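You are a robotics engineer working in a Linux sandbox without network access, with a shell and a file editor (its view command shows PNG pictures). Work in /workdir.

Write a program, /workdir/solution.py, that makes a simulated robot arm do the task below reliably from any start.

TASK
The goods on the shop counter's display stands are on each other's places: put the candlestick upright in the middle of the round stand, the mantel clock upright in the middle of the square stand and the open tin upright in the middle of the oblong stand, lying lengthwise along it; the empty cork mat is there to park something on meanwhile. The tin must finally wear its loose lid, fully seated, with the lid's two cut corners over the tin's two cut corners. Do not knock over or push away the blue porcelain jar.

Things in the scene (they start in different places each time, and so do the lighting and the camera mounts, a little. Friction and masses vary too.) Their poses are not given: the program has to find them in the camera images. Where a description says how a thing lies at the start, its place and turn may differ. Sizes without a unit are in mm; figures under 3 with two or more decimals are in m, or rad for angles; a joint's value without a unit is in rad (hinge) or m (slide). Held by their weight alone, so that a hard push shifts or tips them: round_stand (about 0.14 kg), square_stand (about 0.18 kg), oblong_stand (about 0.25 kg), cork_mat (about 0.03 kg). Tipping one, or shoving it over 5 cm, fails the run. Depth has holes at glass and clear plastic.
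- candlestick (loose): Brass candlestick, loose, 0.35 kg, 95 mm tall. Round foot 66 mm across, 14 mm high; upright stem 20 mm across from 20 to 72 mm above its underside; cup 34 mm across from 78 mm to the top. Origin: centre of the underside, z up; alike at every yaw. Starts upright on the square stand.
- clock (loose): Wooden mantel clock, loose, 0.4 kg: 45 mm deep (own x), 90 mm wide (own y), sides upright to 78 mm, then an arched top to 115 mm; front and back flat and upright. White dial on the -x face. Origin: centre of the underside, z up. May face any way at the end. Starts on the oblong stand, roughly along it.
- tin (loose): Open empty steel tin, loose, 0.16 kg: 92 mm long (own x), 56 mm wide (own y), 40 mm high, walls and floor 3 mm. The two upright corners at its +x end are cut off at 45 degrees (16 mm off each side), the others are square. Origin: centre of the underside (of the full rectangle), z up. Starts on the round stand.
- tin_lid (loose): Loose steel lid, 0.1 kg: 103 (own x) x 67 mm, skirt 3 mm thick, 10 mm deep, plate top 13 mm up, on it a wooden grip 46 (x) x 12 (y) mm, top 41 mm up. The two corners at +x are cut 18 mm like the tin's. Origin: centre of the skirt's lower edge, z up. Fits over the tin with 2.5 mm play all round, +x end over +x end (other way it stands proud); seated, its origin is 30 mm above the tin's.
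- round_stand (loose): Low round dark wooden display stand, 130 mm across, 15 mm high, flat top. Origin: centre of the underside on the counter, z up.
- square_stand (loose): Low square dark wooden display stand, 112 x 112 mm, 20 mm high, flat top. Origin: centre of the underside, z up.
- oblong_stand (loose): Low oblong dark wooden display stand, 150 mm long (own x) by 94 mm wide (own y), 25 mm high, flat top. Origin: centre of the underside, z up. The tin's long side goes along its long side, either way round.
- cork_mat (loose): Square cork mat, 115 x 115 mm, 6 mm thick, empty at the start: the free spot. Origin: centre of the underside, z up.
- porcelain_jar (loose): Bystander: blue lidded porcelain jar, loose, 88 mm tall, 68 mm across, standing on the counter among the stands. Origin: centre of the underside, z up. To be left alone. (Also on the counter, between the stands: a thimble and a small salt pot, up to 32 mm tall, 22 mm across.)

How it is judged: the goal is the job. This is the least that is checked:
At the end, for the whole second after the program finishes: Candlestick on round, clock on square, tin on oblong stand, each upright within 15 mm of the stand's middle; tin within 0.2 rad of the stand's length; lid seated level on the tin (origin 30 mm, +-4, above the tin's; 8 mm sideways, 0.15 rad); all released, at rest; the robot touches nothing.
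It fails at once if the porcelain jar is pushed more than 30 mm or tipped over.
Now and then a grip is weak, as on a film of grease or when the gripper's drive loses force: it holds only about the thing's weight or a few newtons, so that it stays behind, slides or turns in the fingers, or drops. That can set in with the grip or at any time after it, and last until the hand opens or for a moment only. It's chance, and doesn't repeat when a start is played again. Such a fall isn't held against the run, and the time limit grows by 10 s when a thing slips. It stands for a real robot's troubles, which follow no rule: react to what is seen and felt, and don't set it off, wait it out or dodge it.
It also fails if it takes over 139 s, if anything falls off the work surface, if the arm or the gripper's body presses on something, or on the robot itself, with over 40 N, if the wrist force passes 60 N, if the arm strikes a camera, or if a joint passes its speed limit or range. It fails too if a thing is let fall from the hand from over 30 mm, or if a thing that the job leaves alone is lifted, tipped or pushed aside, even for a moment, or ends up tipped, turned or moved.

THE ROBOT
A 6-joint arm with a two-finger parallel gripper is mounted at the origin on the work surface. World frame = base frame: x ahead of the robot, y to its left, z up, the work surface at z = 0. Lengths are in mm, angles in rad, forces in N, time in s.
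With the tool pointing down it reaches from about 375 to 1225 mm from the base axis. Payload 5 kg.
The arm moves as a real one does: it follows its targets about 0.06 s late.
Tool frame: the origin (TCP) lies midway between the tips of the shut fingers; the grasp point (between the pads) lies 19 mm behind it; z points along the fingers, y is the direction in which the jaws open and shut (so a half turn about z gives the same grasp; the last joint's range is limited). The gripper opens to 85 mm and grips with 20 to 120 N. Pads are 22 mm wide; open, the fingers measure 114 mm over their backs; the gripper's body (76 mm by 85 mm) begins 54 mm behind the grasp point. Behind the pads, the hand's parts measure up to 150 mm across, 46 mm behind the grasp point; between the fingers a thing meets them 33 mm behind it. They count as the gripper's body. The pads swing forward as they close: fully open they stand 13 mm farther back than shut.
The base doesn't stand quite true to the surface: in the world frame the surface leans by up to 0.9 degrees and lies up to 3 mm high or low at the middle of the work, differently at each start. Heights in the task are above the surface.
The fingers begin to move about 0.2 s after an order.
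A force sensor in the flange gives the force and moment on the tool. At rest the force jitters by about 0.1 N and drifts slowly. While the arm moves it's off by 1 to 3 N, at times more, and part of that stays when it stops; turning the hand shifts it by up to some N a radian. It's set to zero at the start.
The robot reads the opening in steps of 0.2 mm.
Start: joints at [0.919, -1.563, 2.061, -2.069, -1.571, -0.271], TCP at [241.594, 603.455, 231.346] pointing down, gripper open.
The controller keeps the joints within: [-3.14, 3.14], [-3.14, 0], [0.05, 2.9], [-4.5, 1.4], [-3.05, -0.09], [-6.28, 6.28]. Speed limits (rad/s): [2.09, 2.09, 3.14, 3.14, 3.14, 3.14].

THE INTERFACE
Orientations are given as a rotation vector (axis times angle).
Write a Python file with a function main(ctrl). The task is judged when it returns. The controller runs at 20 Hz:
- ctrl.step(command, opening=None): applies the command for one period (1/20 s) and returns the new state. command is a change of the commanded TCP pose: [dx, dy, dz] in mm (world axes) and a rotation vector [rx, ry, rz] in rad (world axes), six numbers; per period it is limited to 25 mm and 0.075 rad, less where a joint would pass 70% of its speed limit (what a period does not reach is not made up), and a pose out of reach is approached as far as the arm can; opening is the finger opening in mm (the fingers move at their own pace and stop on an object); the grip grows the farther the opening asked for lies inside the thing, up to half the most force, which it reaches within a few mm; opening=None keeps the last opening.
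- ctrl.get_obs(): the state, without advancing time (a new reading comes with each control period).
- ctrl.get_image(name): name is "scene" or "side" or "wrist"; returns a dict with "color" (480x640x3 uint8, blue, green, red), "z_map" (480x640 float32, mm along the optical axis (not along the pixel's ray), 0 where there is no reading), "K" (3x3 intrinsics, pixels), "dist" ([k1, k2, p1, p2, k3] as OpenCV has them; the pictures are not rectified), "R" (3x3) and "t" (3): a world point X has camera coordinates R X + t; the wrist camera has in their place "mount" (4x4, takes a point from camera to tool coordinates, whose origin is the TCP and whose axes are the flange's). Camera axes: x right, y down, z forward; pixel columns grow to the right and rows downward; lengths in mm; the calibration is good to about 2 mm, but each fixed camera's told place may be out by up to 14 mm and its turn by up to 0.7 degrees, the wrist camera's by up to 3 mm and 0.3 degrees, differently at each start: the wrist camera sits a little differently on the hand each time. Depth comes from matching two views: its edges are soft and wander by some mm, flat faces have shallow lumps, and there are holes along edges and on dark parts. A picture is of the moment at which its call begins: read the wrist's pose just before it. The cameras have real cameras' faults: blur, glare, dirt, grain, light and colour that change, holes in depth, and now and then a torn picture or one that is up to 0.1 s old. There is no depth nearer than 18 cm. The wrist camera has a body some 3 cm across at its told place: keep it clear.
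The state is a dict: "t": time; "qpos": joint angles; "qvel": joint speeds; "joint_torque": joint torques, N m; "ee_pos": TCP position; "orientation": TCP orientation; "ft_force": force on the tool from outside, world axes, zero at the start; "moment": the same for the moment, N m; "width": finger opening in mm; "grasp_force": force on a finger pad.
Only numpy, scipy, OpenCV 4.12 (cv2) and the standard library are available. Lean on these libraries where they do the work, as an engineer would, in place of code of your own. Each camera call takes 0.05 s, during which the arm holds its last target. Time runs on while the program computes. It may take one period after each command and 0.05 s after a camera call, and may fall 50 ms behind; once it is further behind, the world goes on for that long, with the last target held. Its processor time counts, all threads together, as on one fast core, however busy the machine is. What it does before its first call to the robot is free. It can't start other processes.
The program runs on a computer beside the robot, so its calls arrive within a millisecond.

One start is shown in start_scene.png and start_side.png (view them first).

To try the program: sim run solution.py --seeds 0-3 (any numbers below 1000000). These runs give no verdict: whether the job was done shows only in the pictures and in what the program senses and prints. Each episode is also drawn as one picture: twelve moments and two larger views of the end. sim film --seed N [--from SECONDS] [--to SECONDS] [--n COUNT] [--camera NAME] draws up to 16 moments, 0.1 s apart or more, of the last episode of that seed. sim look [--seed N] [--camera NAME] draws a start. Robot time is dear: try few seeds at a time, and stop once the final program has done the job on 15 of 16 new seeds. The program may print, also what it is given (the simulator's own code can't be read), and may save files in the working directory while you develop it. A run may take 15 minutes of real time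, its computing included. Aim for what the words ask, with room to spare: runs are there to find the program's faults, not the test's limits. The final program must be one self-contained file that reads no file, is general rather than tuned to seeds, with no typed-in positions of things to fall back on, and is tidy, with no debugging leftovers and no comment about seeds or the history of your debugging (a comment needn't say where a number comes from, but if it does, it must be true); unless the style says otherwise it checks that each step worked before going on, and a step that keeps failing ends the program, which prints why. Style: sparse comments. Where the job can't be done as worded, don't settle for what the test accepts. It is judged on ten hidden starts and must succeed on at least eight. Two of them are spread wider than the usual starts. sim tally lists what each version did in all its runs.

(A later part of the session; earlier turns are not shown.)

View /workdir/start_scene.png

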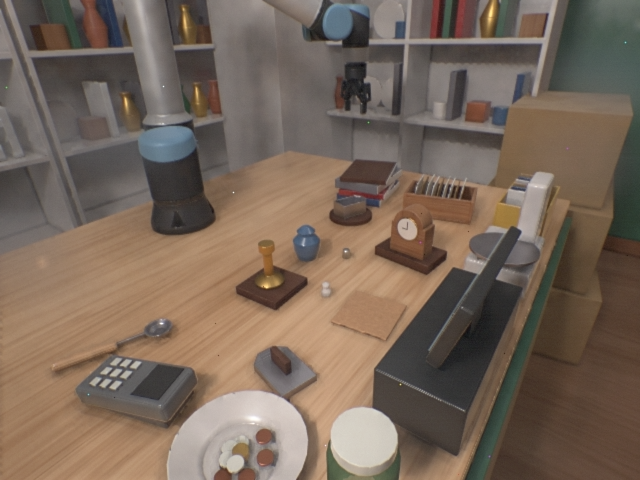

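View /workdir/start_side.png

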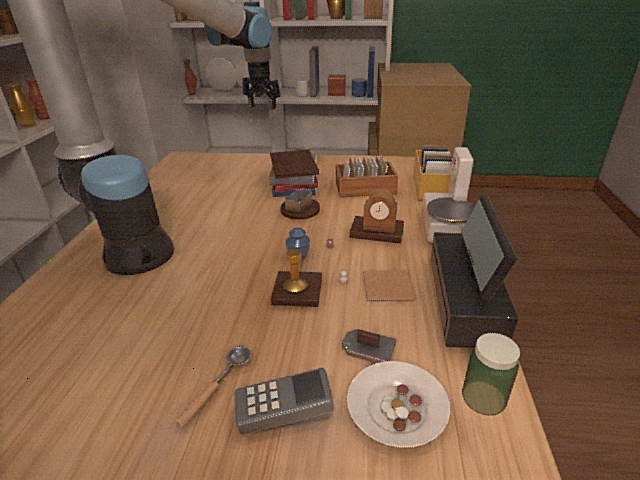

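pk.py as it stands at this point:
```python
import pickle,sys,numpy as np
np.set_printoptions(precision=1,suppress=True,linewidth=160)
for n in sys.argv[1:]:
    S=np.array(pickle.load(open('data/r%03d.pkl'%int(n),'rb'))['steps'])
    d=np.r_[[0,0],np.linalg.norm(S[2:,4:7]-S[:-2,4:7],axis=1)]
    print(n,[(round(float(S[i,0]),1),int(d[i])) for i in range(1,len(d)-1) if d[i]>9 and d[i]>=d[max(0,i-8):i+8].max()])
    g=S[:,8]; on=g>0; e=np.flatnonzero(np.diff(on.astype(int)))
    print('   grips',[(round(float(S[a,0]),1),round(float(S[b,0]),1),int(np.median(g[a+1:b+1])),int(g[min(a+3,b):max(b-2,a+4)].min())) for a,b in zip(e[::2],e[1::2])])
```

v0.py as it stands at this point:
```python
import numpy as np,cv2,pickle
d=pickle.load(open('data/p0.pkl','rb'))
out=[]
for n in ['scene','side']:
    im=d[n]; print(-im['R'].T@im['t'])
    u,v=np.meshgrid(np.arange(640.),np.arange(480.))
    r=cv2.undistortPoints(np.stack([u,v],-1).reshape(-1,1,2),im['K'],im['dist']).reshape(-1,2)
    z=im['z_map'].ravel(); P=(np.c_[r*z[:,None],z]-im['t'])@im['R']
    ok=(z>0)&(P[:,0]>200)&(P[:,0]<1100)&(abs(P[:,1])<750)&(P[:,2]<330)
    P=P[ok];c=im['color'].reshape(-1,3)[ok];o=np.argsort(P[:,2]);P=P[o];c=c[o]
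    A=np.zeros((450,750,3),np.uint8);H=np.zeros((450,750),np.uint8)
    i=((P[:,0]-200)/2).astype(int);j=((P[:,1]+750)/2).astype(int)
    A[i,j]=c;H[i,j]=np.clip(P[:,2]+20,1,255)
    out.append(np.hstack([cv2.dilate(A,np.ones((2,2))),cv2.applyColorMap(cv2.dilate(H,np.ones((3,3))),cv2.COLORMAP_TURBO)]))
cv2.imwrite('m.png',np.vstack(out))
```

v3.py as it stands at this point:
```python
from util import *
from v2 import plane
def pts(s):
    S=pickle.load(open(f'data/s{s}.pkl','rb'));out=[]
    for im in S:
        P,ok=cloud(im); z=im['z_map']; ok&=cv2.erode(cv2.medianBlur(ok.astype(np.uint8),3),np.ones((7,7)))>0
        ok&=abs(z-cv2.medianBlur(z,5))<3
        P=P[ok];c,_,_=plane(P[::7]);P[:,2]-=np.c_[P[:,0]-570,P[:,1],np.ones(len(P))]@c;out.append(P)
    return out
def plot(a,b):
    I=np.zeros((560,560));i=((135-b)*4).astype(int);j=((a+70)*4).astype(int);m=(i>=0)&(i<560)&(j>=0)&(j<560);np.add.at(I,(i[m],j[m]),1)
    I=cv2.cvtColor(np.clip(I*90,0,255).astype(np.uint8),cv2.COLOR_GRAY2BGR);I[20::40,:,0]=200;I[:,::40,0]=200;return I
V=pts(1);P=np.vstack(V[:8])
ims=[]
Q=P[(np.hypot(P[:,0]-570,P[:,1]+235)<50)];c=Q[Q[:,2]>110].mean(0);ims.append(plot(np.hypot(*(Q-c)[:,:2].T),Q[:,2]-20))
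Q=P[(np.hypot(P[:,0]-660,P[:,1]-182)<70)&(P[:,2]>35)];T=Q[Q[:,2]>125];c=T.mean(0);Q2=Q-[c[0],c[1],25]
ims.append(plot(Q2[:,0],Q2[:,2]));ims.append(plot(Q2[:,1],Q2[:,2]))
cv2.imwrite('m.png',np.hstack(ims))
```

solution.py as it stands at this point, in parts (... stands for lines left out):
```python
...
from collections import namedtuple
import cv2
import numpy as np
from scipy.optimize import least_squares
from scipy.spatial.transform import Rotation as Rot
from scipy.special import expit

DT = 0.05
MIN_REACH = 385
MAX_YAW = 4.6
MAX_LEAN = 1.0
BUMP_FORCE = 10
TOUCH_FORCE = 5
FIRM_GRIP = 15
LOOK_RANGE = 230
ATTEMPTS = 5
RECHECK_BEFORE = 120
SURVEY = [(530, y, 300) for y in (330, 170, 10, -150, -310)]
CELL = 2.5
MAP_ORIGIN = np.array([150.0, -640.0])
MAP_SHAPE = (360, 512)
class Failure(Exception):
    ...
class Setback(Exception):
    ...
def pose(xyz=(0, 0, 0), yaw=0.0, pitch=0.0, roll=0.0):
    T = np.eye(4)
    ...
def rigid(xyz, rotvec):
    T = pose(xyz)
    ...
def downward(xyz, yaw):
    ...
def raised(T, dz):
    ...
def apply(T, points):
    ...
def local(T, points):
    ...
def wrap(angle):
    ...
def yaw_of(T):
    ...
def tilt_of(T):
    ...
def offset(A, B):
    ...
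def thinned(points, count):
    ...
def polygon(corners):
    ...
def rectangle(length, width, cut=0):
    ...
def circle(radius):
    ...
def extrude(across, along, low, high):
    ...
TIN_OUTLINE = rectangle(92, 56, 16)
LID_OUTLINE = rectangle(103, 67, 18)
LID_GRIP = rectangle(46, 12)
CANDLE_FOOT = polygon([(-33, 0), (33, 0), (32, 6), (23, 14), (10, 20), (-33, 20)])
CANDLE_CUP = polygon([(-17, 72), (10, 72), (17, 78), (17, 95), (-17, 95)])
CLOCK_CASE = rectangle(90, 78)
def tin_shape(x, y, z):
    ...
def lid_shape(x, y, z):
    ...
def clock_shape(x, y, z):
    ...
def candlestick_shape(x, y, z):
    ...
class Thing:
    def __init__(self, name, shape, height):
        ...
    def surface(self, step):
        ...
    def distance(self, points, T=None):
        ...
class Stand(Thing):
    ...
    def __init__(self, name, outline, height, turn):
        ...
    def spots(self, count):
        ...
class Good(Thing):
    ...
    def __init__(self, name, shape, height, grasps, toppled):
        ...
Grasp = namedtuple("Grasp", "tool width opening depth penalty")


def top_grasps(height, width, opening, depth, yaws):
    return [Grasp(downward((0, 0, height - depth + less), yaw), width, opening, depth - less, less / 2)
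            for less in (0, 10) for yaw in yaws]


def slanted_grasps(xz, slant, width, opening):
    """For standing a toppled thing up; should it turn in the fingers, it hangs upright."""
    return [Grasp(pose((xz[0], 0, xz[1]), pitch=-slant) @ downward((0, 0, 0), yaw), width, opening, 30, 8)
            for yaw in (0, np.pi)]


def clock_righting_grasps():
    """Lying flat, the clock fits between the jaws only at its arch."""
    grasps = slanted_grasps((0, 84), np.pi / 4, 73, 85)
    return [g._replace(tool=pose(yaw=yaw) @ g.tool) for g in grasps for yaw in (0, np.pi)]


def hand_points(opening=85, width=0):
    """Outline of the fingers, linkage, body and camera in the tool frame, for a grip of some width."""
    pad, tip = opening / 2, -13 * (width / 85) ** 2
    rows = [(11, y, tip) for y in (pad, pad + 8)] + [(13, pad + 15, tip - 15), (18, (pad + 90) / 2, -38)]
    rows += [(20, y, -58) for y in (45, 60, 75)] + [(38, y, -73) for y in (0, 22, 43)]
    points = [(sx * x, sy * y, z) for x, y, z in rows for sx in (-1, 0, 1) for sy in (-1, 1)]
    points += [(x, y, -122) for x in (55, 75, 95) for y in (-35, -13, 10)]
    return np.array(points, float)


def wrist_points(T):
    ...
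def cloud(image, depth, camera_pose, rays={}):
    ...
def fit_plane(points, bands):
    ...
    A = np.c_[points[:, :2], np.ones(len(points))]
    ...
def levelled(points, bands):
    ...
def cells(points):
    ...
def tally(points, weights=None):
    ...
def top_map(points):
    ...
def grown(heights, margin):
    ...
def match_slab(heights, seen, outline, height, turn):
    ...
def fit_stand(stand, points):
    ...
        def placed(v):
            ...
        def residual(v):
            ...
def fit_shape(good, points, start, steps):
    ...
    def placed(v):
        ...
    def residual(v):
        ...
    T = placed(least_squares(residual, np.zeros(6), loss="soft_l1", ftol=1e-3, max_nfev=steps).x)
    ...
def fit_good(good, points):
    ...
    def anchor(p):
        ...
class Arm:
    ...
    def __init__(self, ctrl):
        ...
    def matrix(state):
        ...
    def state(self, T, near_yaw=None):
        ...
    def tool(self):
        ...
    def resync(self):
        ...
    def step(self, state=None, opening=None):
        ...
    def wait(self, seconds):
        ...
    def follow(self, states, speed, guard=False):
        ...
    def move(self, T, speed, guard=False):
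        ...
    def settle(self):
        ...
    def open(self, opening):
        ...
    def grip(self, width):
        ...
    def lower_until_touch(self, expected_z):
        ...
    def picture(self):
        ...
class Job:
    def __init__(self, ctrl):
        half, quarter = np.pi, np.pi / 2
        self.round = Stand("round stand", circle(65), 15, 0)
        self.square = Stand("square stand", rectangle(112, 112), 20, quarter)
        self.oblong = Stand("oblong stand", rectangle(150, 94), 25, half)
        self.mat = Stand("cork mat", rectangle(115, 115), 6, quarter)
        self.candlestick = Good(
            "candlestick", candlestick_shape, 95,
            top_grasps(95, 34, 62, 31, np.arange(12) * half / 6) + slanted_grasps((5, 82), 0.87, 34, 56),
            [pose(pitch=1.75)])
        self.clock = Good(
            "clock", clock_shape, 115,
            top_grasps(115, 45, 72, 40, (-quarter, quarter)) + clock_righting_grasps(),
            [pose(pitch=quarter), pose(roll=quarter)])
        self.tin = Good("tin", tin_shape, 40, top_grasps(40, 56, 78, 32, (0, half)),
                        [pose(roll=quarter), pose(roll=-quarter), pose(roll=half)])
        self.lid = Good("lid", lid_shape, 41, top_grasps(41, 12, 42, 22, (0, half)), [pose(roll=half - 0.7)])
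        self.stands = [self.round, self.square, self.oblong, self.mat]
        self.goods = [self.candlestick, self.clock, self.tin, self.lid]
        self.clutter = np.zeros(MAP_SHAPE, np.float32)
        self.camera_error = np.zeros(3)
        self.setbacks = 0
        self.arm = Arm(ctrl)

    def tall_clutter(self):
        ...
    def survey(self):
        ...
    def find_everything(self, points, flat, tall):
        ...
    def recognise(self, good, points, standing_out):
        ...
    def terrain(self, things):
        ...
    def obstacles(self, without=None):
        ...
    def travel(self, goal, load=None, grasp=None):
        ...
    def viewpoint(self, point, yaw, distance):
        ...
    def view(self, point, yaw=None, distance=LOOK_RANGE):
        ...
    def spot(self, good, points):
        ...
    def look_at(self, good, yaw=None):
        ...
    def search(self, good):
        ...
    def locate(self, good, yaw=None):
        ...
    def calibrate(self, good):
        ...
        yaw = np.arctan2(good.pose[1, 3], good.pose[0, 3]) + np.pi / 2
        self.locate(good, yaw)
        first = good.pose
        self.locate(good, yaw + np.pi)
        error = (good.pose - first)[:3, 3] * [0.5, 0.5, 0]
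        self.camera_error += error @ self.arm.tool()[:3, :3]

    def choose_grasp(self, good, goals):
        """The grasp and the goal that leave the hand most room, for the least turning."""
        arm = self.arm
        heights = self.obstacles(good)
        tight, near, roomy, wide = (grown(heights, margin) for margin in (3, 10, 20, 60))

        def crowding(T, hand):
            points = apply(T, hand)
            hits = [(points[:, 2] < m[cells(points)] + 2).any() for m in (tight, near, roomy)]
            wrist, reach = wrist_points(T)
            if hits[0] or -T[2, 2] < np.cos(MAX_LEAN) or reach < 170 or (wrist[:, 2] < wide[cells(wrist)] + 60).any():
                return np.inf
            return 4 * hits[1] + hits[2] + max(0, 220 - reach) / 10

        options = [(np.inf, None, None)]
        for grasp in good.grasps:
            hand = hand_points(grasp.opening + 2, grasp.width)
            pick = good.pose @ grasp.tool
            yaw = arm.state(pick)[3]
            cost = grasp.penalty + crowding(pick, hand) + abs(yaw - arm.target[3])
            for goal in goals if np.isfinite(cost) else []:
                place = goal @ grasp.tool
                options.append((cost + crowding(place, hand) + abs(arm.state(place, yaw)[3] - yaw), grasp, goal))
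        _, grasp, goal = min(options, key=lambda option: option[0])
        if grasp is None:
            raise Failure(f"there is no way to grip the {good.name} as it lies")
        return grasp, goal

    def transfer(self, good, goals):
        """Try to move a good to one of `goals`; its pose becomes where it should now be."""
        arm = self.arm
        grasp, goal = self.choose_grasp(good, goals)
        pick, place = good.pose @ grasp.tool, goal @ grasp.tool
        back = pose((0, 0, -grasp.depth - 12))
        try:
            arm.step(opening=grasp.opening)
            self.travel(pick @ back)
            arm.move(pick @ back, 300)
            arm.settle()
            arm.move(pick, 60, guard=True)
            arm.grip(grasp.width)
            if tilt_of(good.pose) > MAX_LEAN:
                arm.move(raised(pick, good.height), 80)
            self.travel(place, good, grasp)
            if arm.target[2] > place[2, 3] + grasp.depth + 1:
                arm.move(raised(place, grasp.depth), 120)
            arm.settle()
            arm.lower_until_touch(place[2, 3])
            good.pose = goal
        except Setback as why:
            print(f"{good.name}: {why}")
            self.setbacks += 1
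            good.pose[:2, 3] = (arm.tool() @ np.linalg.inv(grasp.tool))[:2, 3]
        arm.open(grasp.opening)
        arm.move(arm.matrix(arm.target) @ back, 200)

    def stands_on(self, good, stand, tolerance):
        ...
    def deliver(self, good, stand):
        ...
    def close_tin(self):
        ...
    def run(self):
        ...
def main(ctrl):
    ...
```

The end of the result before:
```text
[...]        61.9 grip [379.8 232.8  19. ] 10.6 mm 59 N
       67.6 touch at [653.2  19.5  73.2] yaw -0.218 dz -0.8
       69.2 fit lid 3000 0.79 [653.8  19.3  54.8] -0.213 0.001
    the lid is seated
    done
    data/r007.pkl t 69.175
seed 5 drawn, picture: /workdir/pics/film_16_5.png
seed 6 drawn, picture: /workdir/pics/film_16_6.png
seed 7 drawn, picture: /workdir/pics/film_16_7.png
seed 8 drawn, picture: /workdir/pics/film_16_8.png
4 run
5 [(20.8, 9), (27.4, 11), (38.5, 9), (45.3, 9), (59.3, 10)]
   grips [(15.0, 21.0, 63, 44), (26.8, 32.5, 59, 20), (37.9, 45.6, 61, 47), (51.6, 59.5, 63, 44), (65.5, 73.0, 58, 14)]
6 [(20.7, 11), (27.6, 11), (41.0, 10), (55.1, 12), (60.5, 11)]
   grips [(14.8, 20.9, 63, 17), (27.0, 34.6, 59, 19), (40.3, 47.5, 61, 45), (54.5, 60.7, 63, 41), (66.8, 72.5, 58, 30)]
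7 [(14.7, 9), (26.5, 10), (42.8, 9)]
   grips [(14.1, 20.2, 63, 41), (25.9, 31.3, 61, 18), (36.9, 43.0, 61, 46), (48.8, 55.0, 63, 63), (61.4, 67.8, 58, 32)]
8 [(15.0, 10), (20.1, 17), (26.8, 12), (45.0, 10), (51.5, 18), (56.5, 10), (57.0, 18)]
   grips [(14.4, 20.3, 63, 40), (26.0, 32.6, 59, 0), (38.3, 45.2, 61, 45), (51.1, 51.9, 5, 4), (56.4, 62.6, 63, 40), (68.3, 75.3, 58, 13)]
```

```bash
cd /workdir; cat > inj_tail.py <<'E'

_tr=Job.transfer
DONE=set()
def free_spot(job):
    H=job.obstacles(); free=np.uint8(H<3); i,j=np.indices(H.shape); x=MAP_ORIGIN[0]+i*CELL; y=MAP_ORIGIN[1]+j*CELL
    d=cv2.distanceTransform(free,cv2.DIST_L2,5)*((np.hypot(x,y)>470)&(x<720)&(abs(y)<300))
    k=np.unravel_index(d.argmax(),d.shape); print('free',d.max()*CELL); return x[k],y[k]
def tr(self,good,goals):
    mode=PLAN.get(good.name)
    if mode and good.name not in DONE:
        DONE.add(good.name); print('INJECT',good.name,mode)
        if mode=='topple':
            xy=free_spot(self); goals=[]
            for yaw in np.arange(12)*np.pi/6:
                T=pose((*xy,0),yaw,pitch=0.9 if good is self.candlestick else 0.55); T[:2,3]-=50*np.array([np.cos(yaw),np.sin(yaw)])
                T[2,3]=-apply(T,good.skin)[:,2].min(); goals.append(T)
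        elif mode=='drop':
            arm=self.arm; st=arm.step; n=[0]; g0=goals[0]
            def step(state=None,opening=None):
                if arm.held_width and not n[0] and np.linalg.norm(arm.target[:2]-g0[:2,3])<DROP_AT: n[0]=1; opening=arm.held_width+2.5
                elif n[0] and arm.held_width:
                    n[0]+=1
                    if n[0]==6: opening=0
                st(state,opening)
            arm.step=step; _tr(self,good,goals); del arm.step; return
        else: goals=[g@pose(mode) for g in goals]
    _tr(self,good,goals)
Job.transfer=tr
E
inj(){ (cat solution.py dbg_tail.py; echo "PLAN=$2; DROP_AT=${3:-90}"; cat inj_tail.py) > inj$1.py; sim run inj$1.py --seeds $1 | cut -c1-150; }; declare -f inj > inj.sh
inj 5 "{'candlestick':'topple','lid':(6,0,0)}"; inj 6 "{'clock':'topple','tin':'drop'}"
```

```text
seed 5: ran (38.04 s, 1.84 s of it while the program computed)
  peaks (forces smoothed over 0.04 s; joint_speed as a share of its limit): {'wrist_N': 7.91, 'joint_speed': 0.47}
  printed:
        5.2 fit candlestick 3000 0.96 [539.4 -76.6  20.1] -0.102 0.011
        5.2 fit clock 3000 0.79 [433.  254.7  25.2] 1.242 0.012
        5.2 fit tin 3000 1.11 [554.8 114.4  15.3] 0.072 0.006
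        5.2 fit lid 3000 0.73 [ 507.9 -285.     0.1] 0.019 0.002
        8.2 fit tin 3000 0.68 [553.3 115.2  15.1] 0.065 0.003
       11.1 fit tin 3000 0.64 [553.2 110.8  15.1] 0.074 0.001
       11.8 fit tin 3000 0.67 [553.3 112.9  15.1] 0.067 0.001
       15.9 grip [553.3 112.9  23.1] 55.1 mm 63 N
       21.1 touch at [708.8 -16.2  14.3] yaw 0.000 dz 0.3
       23.0 fit tin 3000 0.65 [708.6 -16.4   6.1] 0.011 0.002
    the tin is on the cork mat
       24.3 fit candlestick 3000 1.05 [539.1 -78.5  20.1] -1.968 0.008
    INJECT candlestick topple
    free 104.43024
       27.6 grip [539.3 -79.   84.1] 32.0 mm 59 N
       33.5 touch at [ 660.1 -255.1   64.6] yaw 0.000 dz -1.8
       35.8 fit candlestick 3000 5.37 [ 692.3 -282.4  -42.1] 2.427 0.21
       35.8 fit candlestick 3000 0.73 [ 649.9 -239.9   32.3] 2.439 1.745
       36.5 fit candlestick 3000 5.33 [ 691.9 -286.1  -42.8] 0.968 0.207
       36.5 fit candlestick 3000 0.78 [ 649.6 -240.    32.3] 2.546 1.745
    stopped: there is no way to grip the candlestick as it lies
    data/r009.pkl t 36.525
seed 5 drawn, picture: /workdir/pics/film_17_5.png
1 run
seed 6: ran (62.48 s, 1.53 s of it while the program computed)
  peaks (forces smoothed over 0.04 s; joint_speed as a share of its limit): {'wrist_N': 15.31, 'joint_speed': 0.47}
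  printed:
        5.3 fit candlestick 3000 0.95 [530.3  31.6  20.4] 1.371 0.004
        5.3 fit clock 3000 0.85 [ 686.3 -126.2   24.8] 1.773 0.01
        5.3 fit tin 3000 1.12 [ 522.2 -281.    15.3] -0.245 0.005
        5.3 fit lid 3000 0.7 [570.9 241.4   0.1] 0.067 0.0
        7.3 fit tin 3000 0.67 [ 521.6 -280.6   15.1] -0.243 0.003
       10.2 fit tin 3000 0.66 [ 522.  -280.2   15.1] -0.237 0.0
       10.8 fit tin 3000 0.65 [ 521.8 -280.3   15.1] -0.242 0.001
    INJECT tin drop
       14.8 grip [ 521.8 -280.3   23.1] 55.1 mm 62 N
    tin: it slipped out of the fingers
       18.5 fit tin 3000 0.63 [ 453.5 -158.5    6.1] -0.21 0.004
       19.3 fit tin 3000 0.69 [ 453.3 -158.9    6.1] -0.22 0.008
       22.6 grip [ 453.3 -158.8   14.1] 55.1 mm 60 N
       27.0 touch at [ 418.5 -107.9   14.6] yaw 2.948 dz 0.6
       28.9 fit tin 3000 0.63 [ 418.5 -107.6    6.1] -0.192 0.004
    the tin is on the cork mat
       30.2 fit candlestick 3000 1.06 [530.2  32.7  20.1] -3.007 0.012
    candlestick: poor grip (33 mm, 12 N)
       35.2 fit candlestick 3000 1.1 [530.4  33.8  20.2] -1.437 0.001
       38.5 grip [530.4  33.8  84.2] 32.0 mm 59 N
       43.6 touch at [ 522.6 -281.9   85.3] yaw 2.617 dz 6.3
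       45.2 fit candlestick 3000 0.96 [ 522.5 -281.5   15.1] 0.763 0.01
    the candlestick is on the round stand
       46.3 fit clock 3000 0.71 [ 686.1 -125.5   24.9] 1.771 0.008
    INJECT clock topple
    free 125.0
       50.1 grip [ 686.4 -125.9   99.9] 44.3 mm 61 N
       58.0 touch at [390.  251.7  75.1] yaw 3.142 dz -0.3
       60.1 fit clock 3000 0.94 [391.  229.4  22.6] -1.752 1.561
       61.0 fit clock 3000 0.99 [390.9 229.7  22.6] 1.473 1.56
    stopped: there is no way to grip the clock as it lies
    data/r010.pkl t 60.95
seed 6 drawn, picture: /workdir/pics/film_18_6.png
1 run
```

```bash
cd /workdir; python3 - <<'E'
s=open('solution.py').read()
def between(a,b,new):
    global s
    i=s.index(a); j=s.index(b,i) if b else len(s); s=s[:i]+new+s[j:]
def rep(a,b):
    global s
    assert a in s,a; s=s.replace(a,b)
rep("MAX_LEAN = 1.0","MAX_LEAN = 1.1")
between("def slanted_grasps","def hand_points",'''def righting_grasps(x, z, width, opening, sides):
    """Slanted grasps for standing a toppled thing up; should it turn in the fingers, it hangs upright."""
    return [Grasp(pose(yaw=side) @ pose((x, 0, z), pitch=-slant) @ downward((0, 0, 0), yaw), width, opening, 30, 8)
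            for side in sides for slant in (0.85, 1.07) for yaw in (0, np.pi)]


''')
rep("slanted_grasps((5, 82), 0.87, 34, 56)","righting_grasps(6, 83, 34, 56, [0])")
rep("clock_righting_grasps()","righting_grasps(12, 87, 73, 85, [0, half])")
open('solution.py','w').write(s)
E
cat > feas.py <<'E'
import solution as S, numpy as np, pickle
from solution import *
class C:
    def get_obs(s): return pickle.load(open('data/p0.pkl','rb'))['obs']
    def get_image(s,n): return pickle.load(open('data/p0.pkl','rb'))[n]
rng=np.random.default_rng(0)
for s in range(6):
    J=S.Job(C());tall=J.tall_clutter()
    D=pickle.load(open(f'data/s{s}.pkl','rb'));V=[]
    for im in D[0:8:2]:
        o=im['obs'];p,f=S.cloud(im,im['z_map'],S.rigid(o['ee_pos'],o['orientation'])@im['mount']);V.append((S.levelled(p[::2],(20,10,5,3,2,2)),f[::2]))
    J.find_everything(np.vstack([v[0] for v in V]),np.concatenate([v[1] for v in V]),tall)
    J.tin.pose=J.mat.spots(1)[0]
    for g,st,rest,z,n in ((J.candlestick,J.round,1.745,32.3,12),(J.clock,J.square,np.pi/2,22.5,4)):
        H=grown(J.obstacles(g),3);ok=tot=0
        while tot<25:
            g.pose=pose((rng.uniform(400,720),rng.uniform(-280,280),z),rng.uniform(-3.14,3.14),rest)
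            if H[cells(apply(g.pose,g.hull))].max()>0: continue
            tot+=1
            try: J.choose_grasp(g,st.spots(n)); ok+=1
            except Failure: pass
        print(s,g.name,ok/tot); g.pose=st.spots(1)[0]
E
python3 feas.py
```

```text
0 candlestick 0.32
0 clock 0.4
1 candlestick 0.52
1 clock 0.52
2 candlestick 0.44
2 clock 0.44
3 candlestick 0.12
3 clock 0.52
4 candlestick 0.64
4 clock 0.56
5 candlestick 0.28
5 clock 0.36
```

```bash
cd /workdir; python3 - <<'E'
s=open('solution.py').read()
def between(a,b,new):
    global s
    i=s.index(a); j=s.index(b,i) if b else len(s); s=s[:i]+new+s[j:]
def rep(a,b):
    global s
    assert a in s,a; s=s.replace(a,b)
between("def righting_grasps","def hand_points",'''def toppled_grasps(holds, width, opening, sides):
    """Grasps near the top of a thing that lies flat, given as (x, z, slant) in its frame.
    Should it turn in the fingers, it swings down and hangs upright."""
    return [Grasp(pose(yaw=side) @ pose((x, 0, z), pitch=-slant) @ downward((0, 0, 0), yaw), width, opening, 70, 8)
            for side in sides for x, z, slant in holds for yaw in (0, np.pi)]


''')
between("        self.candlestick = Good","        self.tin = Good",'''        self.candlestick = Good(
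            "candlestick", candlestick_shape, 95,
            top_grasps(95, 34, 62, 31, np.arange(12) * half / 6)
            + toppled_grasps([(6, 83, 0.85), (6, 83, 1.07), (10, 84, 1.75)], 34, 56, [0]),
            [pose(pitch=1.75)])
        self.clock = Good(  # lying flat, it fits between the jaws only at its arch
            "clock", clock_shape, 115,
            top_grasps(115, 45, 72, 40, (-quarter, quarter))
            + toppled_grasps([(12, 87, 0.85), (12, 87, 1.07), (20, 93, quarter)], 73, 85, [0, half]),
            [pose(pitch=quarter), pose(roll=quarter)])
''')
rep('''    def choose_grasp(self, good, goals):
        """The grasp and the goal that leave the hand most room, for the least turning."""''','''    def choose_grasp(self, good, start, goals):
        """The grasp and the goal that leave the hand most room for the least turning, or None."""''')
rep("options = [(np.inf, None, None)]","options = [(np.inf, None)]")
rep("pick = good.pose @ grasp.tool\n            yaw","pick = start @ grasp.tool\n            yaw")
rep("[3] - yaw), grasp, goal))","[3] - yaw), (grasp, goal)))")
between("        _, grasp, goal = min(","    def transfer",'''        return min(options, key=lambda option: option[0])[1]

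    def plan(self, good, goals):
        """If a toppled good cannot be stood up where it lies, it is first laid where it can."""
        choice = self.choose_grasp(good, good.pose, goals)
        if choice is None and tilt_of(good.pose) > MAX_LEAN:
            skin = apply(good.pose, good.skin)
            footing = np.r_[(skin.min(0) + skin.max(0))[:2] / 2, skin[:, 2].min()]
            lying = [pose(goals[0][:3, 3], yaw) @ pose(-footing) @ good.pose for yaw in np.arange(12) * np.pi / 6]
            choice = self.choose_grasp(good, good.pose, [T for T in lying if self.choose_grasp(good, T, goals)])
        if choice is None:
            raise Failure(f"there is no way to grip the {good.name} as it lies")
        return choice

''')
rep("grasp, goal = self.choose_grasp(good, goals)","grasp, goal = self.plan(good, goals)")
rep('''            if tilt_of(good.pose) > MAX_LEAN:
                arm.move(raised(pick, good.height), 80)
''','')
rep("back = pose((0, 0, -grasp.depth - 12))","back = pose((0, 0, -52))")
open('solution.py','w').write(s)
E
sed -i 's/J.choose_grasp(g,st/J.plan(g,st/' feas.py; python3 feas.py; . ./inj.sh; inj 5 "{'candlestick':'topple','lid':(6,0,0)}" | tail -n +14; inj 6 "{'clock':'topple'}" | tail -n +14
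```

```text
0 candlestick 0.64
0 clock 0.56
1 candlestick 0.76
1 clock 0.68
2 candlestick 0.72
2 clock 0.64
3 candlestick 0.52
3 clock 0.72
4 candlestick 0.72
4 clock 0.84
5 candlestick 0.56
5 clock 0.76
    the tin is on the cork mat
       23.4 fit candlestick 3000 1.05 [538.8 -78.4  20.1] 2.95 0.011
    INJECT candlestick topple
    free 104.43024
       26.8 grip [538.2 -78.8  84.1] 32.0 mm 59 N
       32.4 touch at [ 659.9 -255.1   66.1] yaw -0.000 dz -0.3
       34.4 fit candlestick 3000 5.41 [ 634.1 -255.   -39.9] -2.617 0.104
       34.4 fit candlestick 3000 0.77 [ 668.8 -240.8   32.1] 0.488 1.743
       35.2 fit candlestick 3000 3.12 [ 597.  -281.2    6. ] -0.969 1.099
       35.2 fit candlestick 3000 0.78 [ 668.3 -240.9   32.2] 0.732 1.744
       39.1 grip [ 598.3 -281.    12. ] 31.5 mm 59 N
       49.4 touch at [542.8 113.3  99.4] yaw -0.000 dz 1.4
       51.6 fit candlestick 3000 1.04 [549.5 113.9  15.2] -2.549 0.003
    the candlestick is on the round stand
       52.7 fit clock 3000 0.71 [433.3 251.6  25.1] -1.904 0.007
       56.2 grip [432.8 251.7 100.1] 44.5 mm 61 N
       62.6 touch at [541.5 -83.2  98.8] yaw -0.413 dz 3.8
       64.6 fit clock 3000 0.79 [540.3 -83.5  20.1] 1.15 0.007
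    the clock is on the square stand
       65.9 fit tin 3000 0.64 [708.4 -16.    6.1] 0.01 0.005
       69.5 grip [708.4 -16.   14.1] 55.1 mm 63 N
       76.6 touch at [423.4 254.   34. ] yaw -0.239 dz 1.0
       78.3 fit tin 3000 0.66 [423.5 254.2  25.1] -0.247 0.002
    the tin is on the oblong stand
       80.1 fit lid 3000 0.48 [ 507.5 -286.7    0.1] 0.019 0.001
    INJECT lid (6, 0, 0)
       83.5 grip [ 507.5 -286.8   19.1] 10.8 mm 59 N
       89.1 touch at [429.3 252.8  84.1] yaw -0.247 dz 10.1
       90.7 fit lid 3000 0.73 [429.5 253.1  59.4] -0.251 0.112
    the lid is not seated
       91.4 fit lid 3000 0.81 [429.6 253.   59.4] -0.239 0.112
       94.8 grip [431.7 252.4  78.2] 10.8 mm 59 N
      101.6 touch at [708.3 -16.8  24.9] yaw 0.022 dz -0.1
      103.1 fit lid 3000 0.48 [707.1 -17.    6.1] 0.012 0.0
    the lid is on the cork mat
      104.6 fit tin 3000 0.65 [423.7 254.3  25.1] -0.253 0.003
    the tin is on the oblong stand
      109.0 grip [707.1 -16.9  25.1] 10.8 mm 59 N
      115.6 touch at [423.7 254.3  74.7] yaw -0.253 dz 0.7
      117.2 fit lid 3000 0.77 [423.6 254.5  55. ] -0.248 0.001
    the lid is seated
    done
    data/r011.pkl t 117.1667
seed 5 drawn, picture: /workdir/pics/film_19_5.png
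1 run
    the tin is on the cork mat
       23.3 fit candlestick 3000 1.04 [530.1  32.3  20.1] -1.558 0.006
       26.8 grip [530.5  32.5  84.1] 32.0 mm 59 N
       32.5 touch at [ 522.7 -282.    79.4] yaw 3.141 dz 0.4
       34.1 fit candlestick 3000 1.06 [ 522.3 -281.3   15.1] 1.826 0.01
    the candlestick is on the round stand
       35.2 fit clock 3000 0.78 [ 686.1 -126.5   25. ] 1.789 0.005
    INJECT clock topple
    free 125.0
       38.7 grip [ 686.3 -126.2  100. ] 44.3 mm 61 N
       46.5 touch at [390.  251.7  75.7] yaw 3.142 dz 0.2
       48.6 fit clock 3000 0.94 [390.7 229.2  22.4] 1.545 1.558
       49.4 fit clock 3000 0.97 [390.1 229.9  22.5] -1.696 1.56
       54.2 grip [391.4 323.1   3.6] 73.1 mm 62 N
       63.8 touch at [524.8  69.5  24.2] yaw -1.585 dz 1.2
       65.6 fit clock 3000 1.22 [503.   76.2  43.9] 1.429 1.586
       66.2 fit clock 3000 0.93 [523.7 -23.9  42.4] 1.574 1.558
       66.9 fit clock 3000 1.23 [545.7  75.9  43.9] -1.477 1.586
       67.5 fit clock 3000 0.91 [523.2 -23.5  42.4] -1.548 1.559
       68.2 fit clock 3000 3.52 [524.8  77.4  18.5] 3.113 1.441
       68.2 fit clock 3000 0.97 [523.4 -23.5  42.5] 1.632 1.559
       71.9 grip [524.1  63.6  31.5] 70.6 mm 60 N
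       82.2 touch at [525.3  46.9 104.9] yaw -1.723 dz -2.1
       84.6 fit clock 3000 0.68 [524.   36.3  20. ] 1.435 0.007
    the clock is on the square stand
       86.0 fit tin 3000 0.61 [ 416.2 -106.6    6.1] -0.172 0.002
       90.3 grip [ 416.2 -106.6   14.1] 55.1 mm 60 N
       95.9 touch at [ 681.1 -121.1   34.1] yaw 0.316 dz 1.1
       97.5 fit tin 3000 0.68 [ 681.1 -121.4   25.1] 0.314 0.003
    the tin is on the oblong stand
       99.3 fit lid 3000 0.48 [570.  242.1   0.1] 0.073 0.002
      102.7 grip [570.  242.1  19.1] 10.6 mm 59 N
      109.0 touch at [ 681.1 -121.4   73.9] yaw 0.314 dz -0.1
      110.6 fit lid 3000 0.78 [ 680.6 -122.2   54.9] 0.325 0.001
    the lid is seated
    done
    data/r012.pkl t 110.5667
seed 6 drawn, picture: /workdir/pics/film_20_6.png
1 run
```

View /workdir/pics/film_20_6.png

```bash
cd /workdir; python3 pk.py 11 12; sim film --seed 6 --from 52 --to 84 --n 12 --camera side
```

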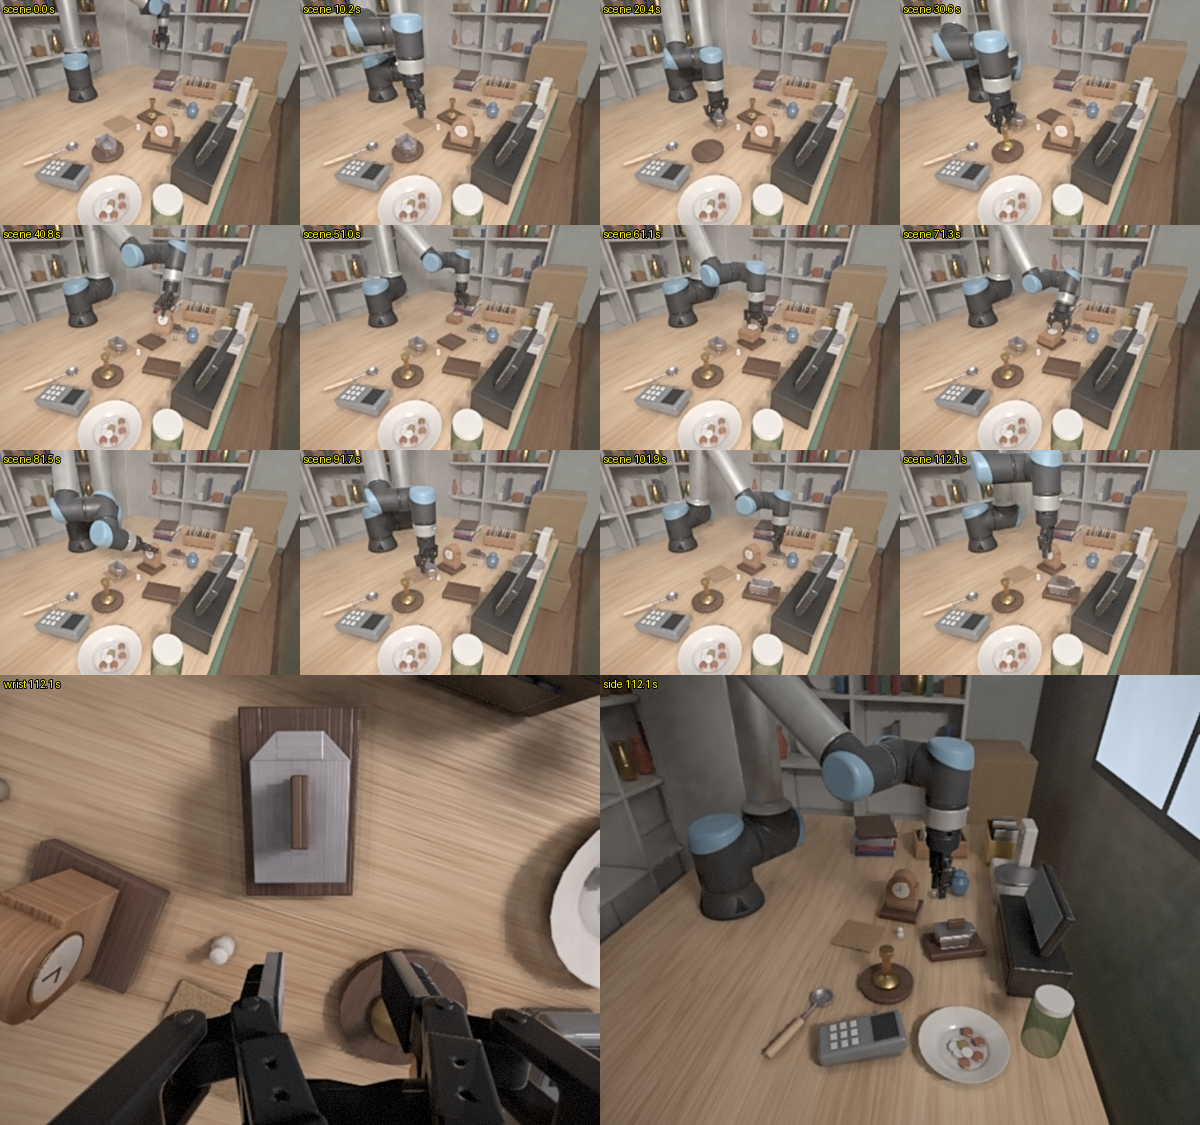

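```text
11 [(15.3, 9), (20.4, 9), (26.9, 11), (62.6, 13), (69.6, 9), (89.1, 9)]
   grips [(14.7, 20.6, 63, 63), (26.1, 32.6, 61, 0), (38.5, 49.6, 59, 15), (55.7, 62.8, 67, 37), (68.9, 76.8, 63, 44), (82.9, 82.9, 0, 0), (83.0, 89.3, 58, 52), (94.3, 101.8, 58, 53), (108.5, 115.8, 58, 33)]
12 [(15.3, 10), (20.3, 15), (26.9, 14), (53.7, 9), (54.3, 26), (63.7, 12), (71.4, 9), (72.0, 29), (90.4, 17)]
   grips [(14.7, 20.6, 63, 62), (26.1, 32.7, 59, 7), (38.1, 46.7, 61, 46), (46.8, 47.2, 0, 0), (53.5, 64.0, 69, 18), (71.2, 82.4, 68, 2), (89.8, 96.1, 63, 40), (102.2, 109.2, 58, 31)]
picture: /workdir/pics/part_0_6.png
```

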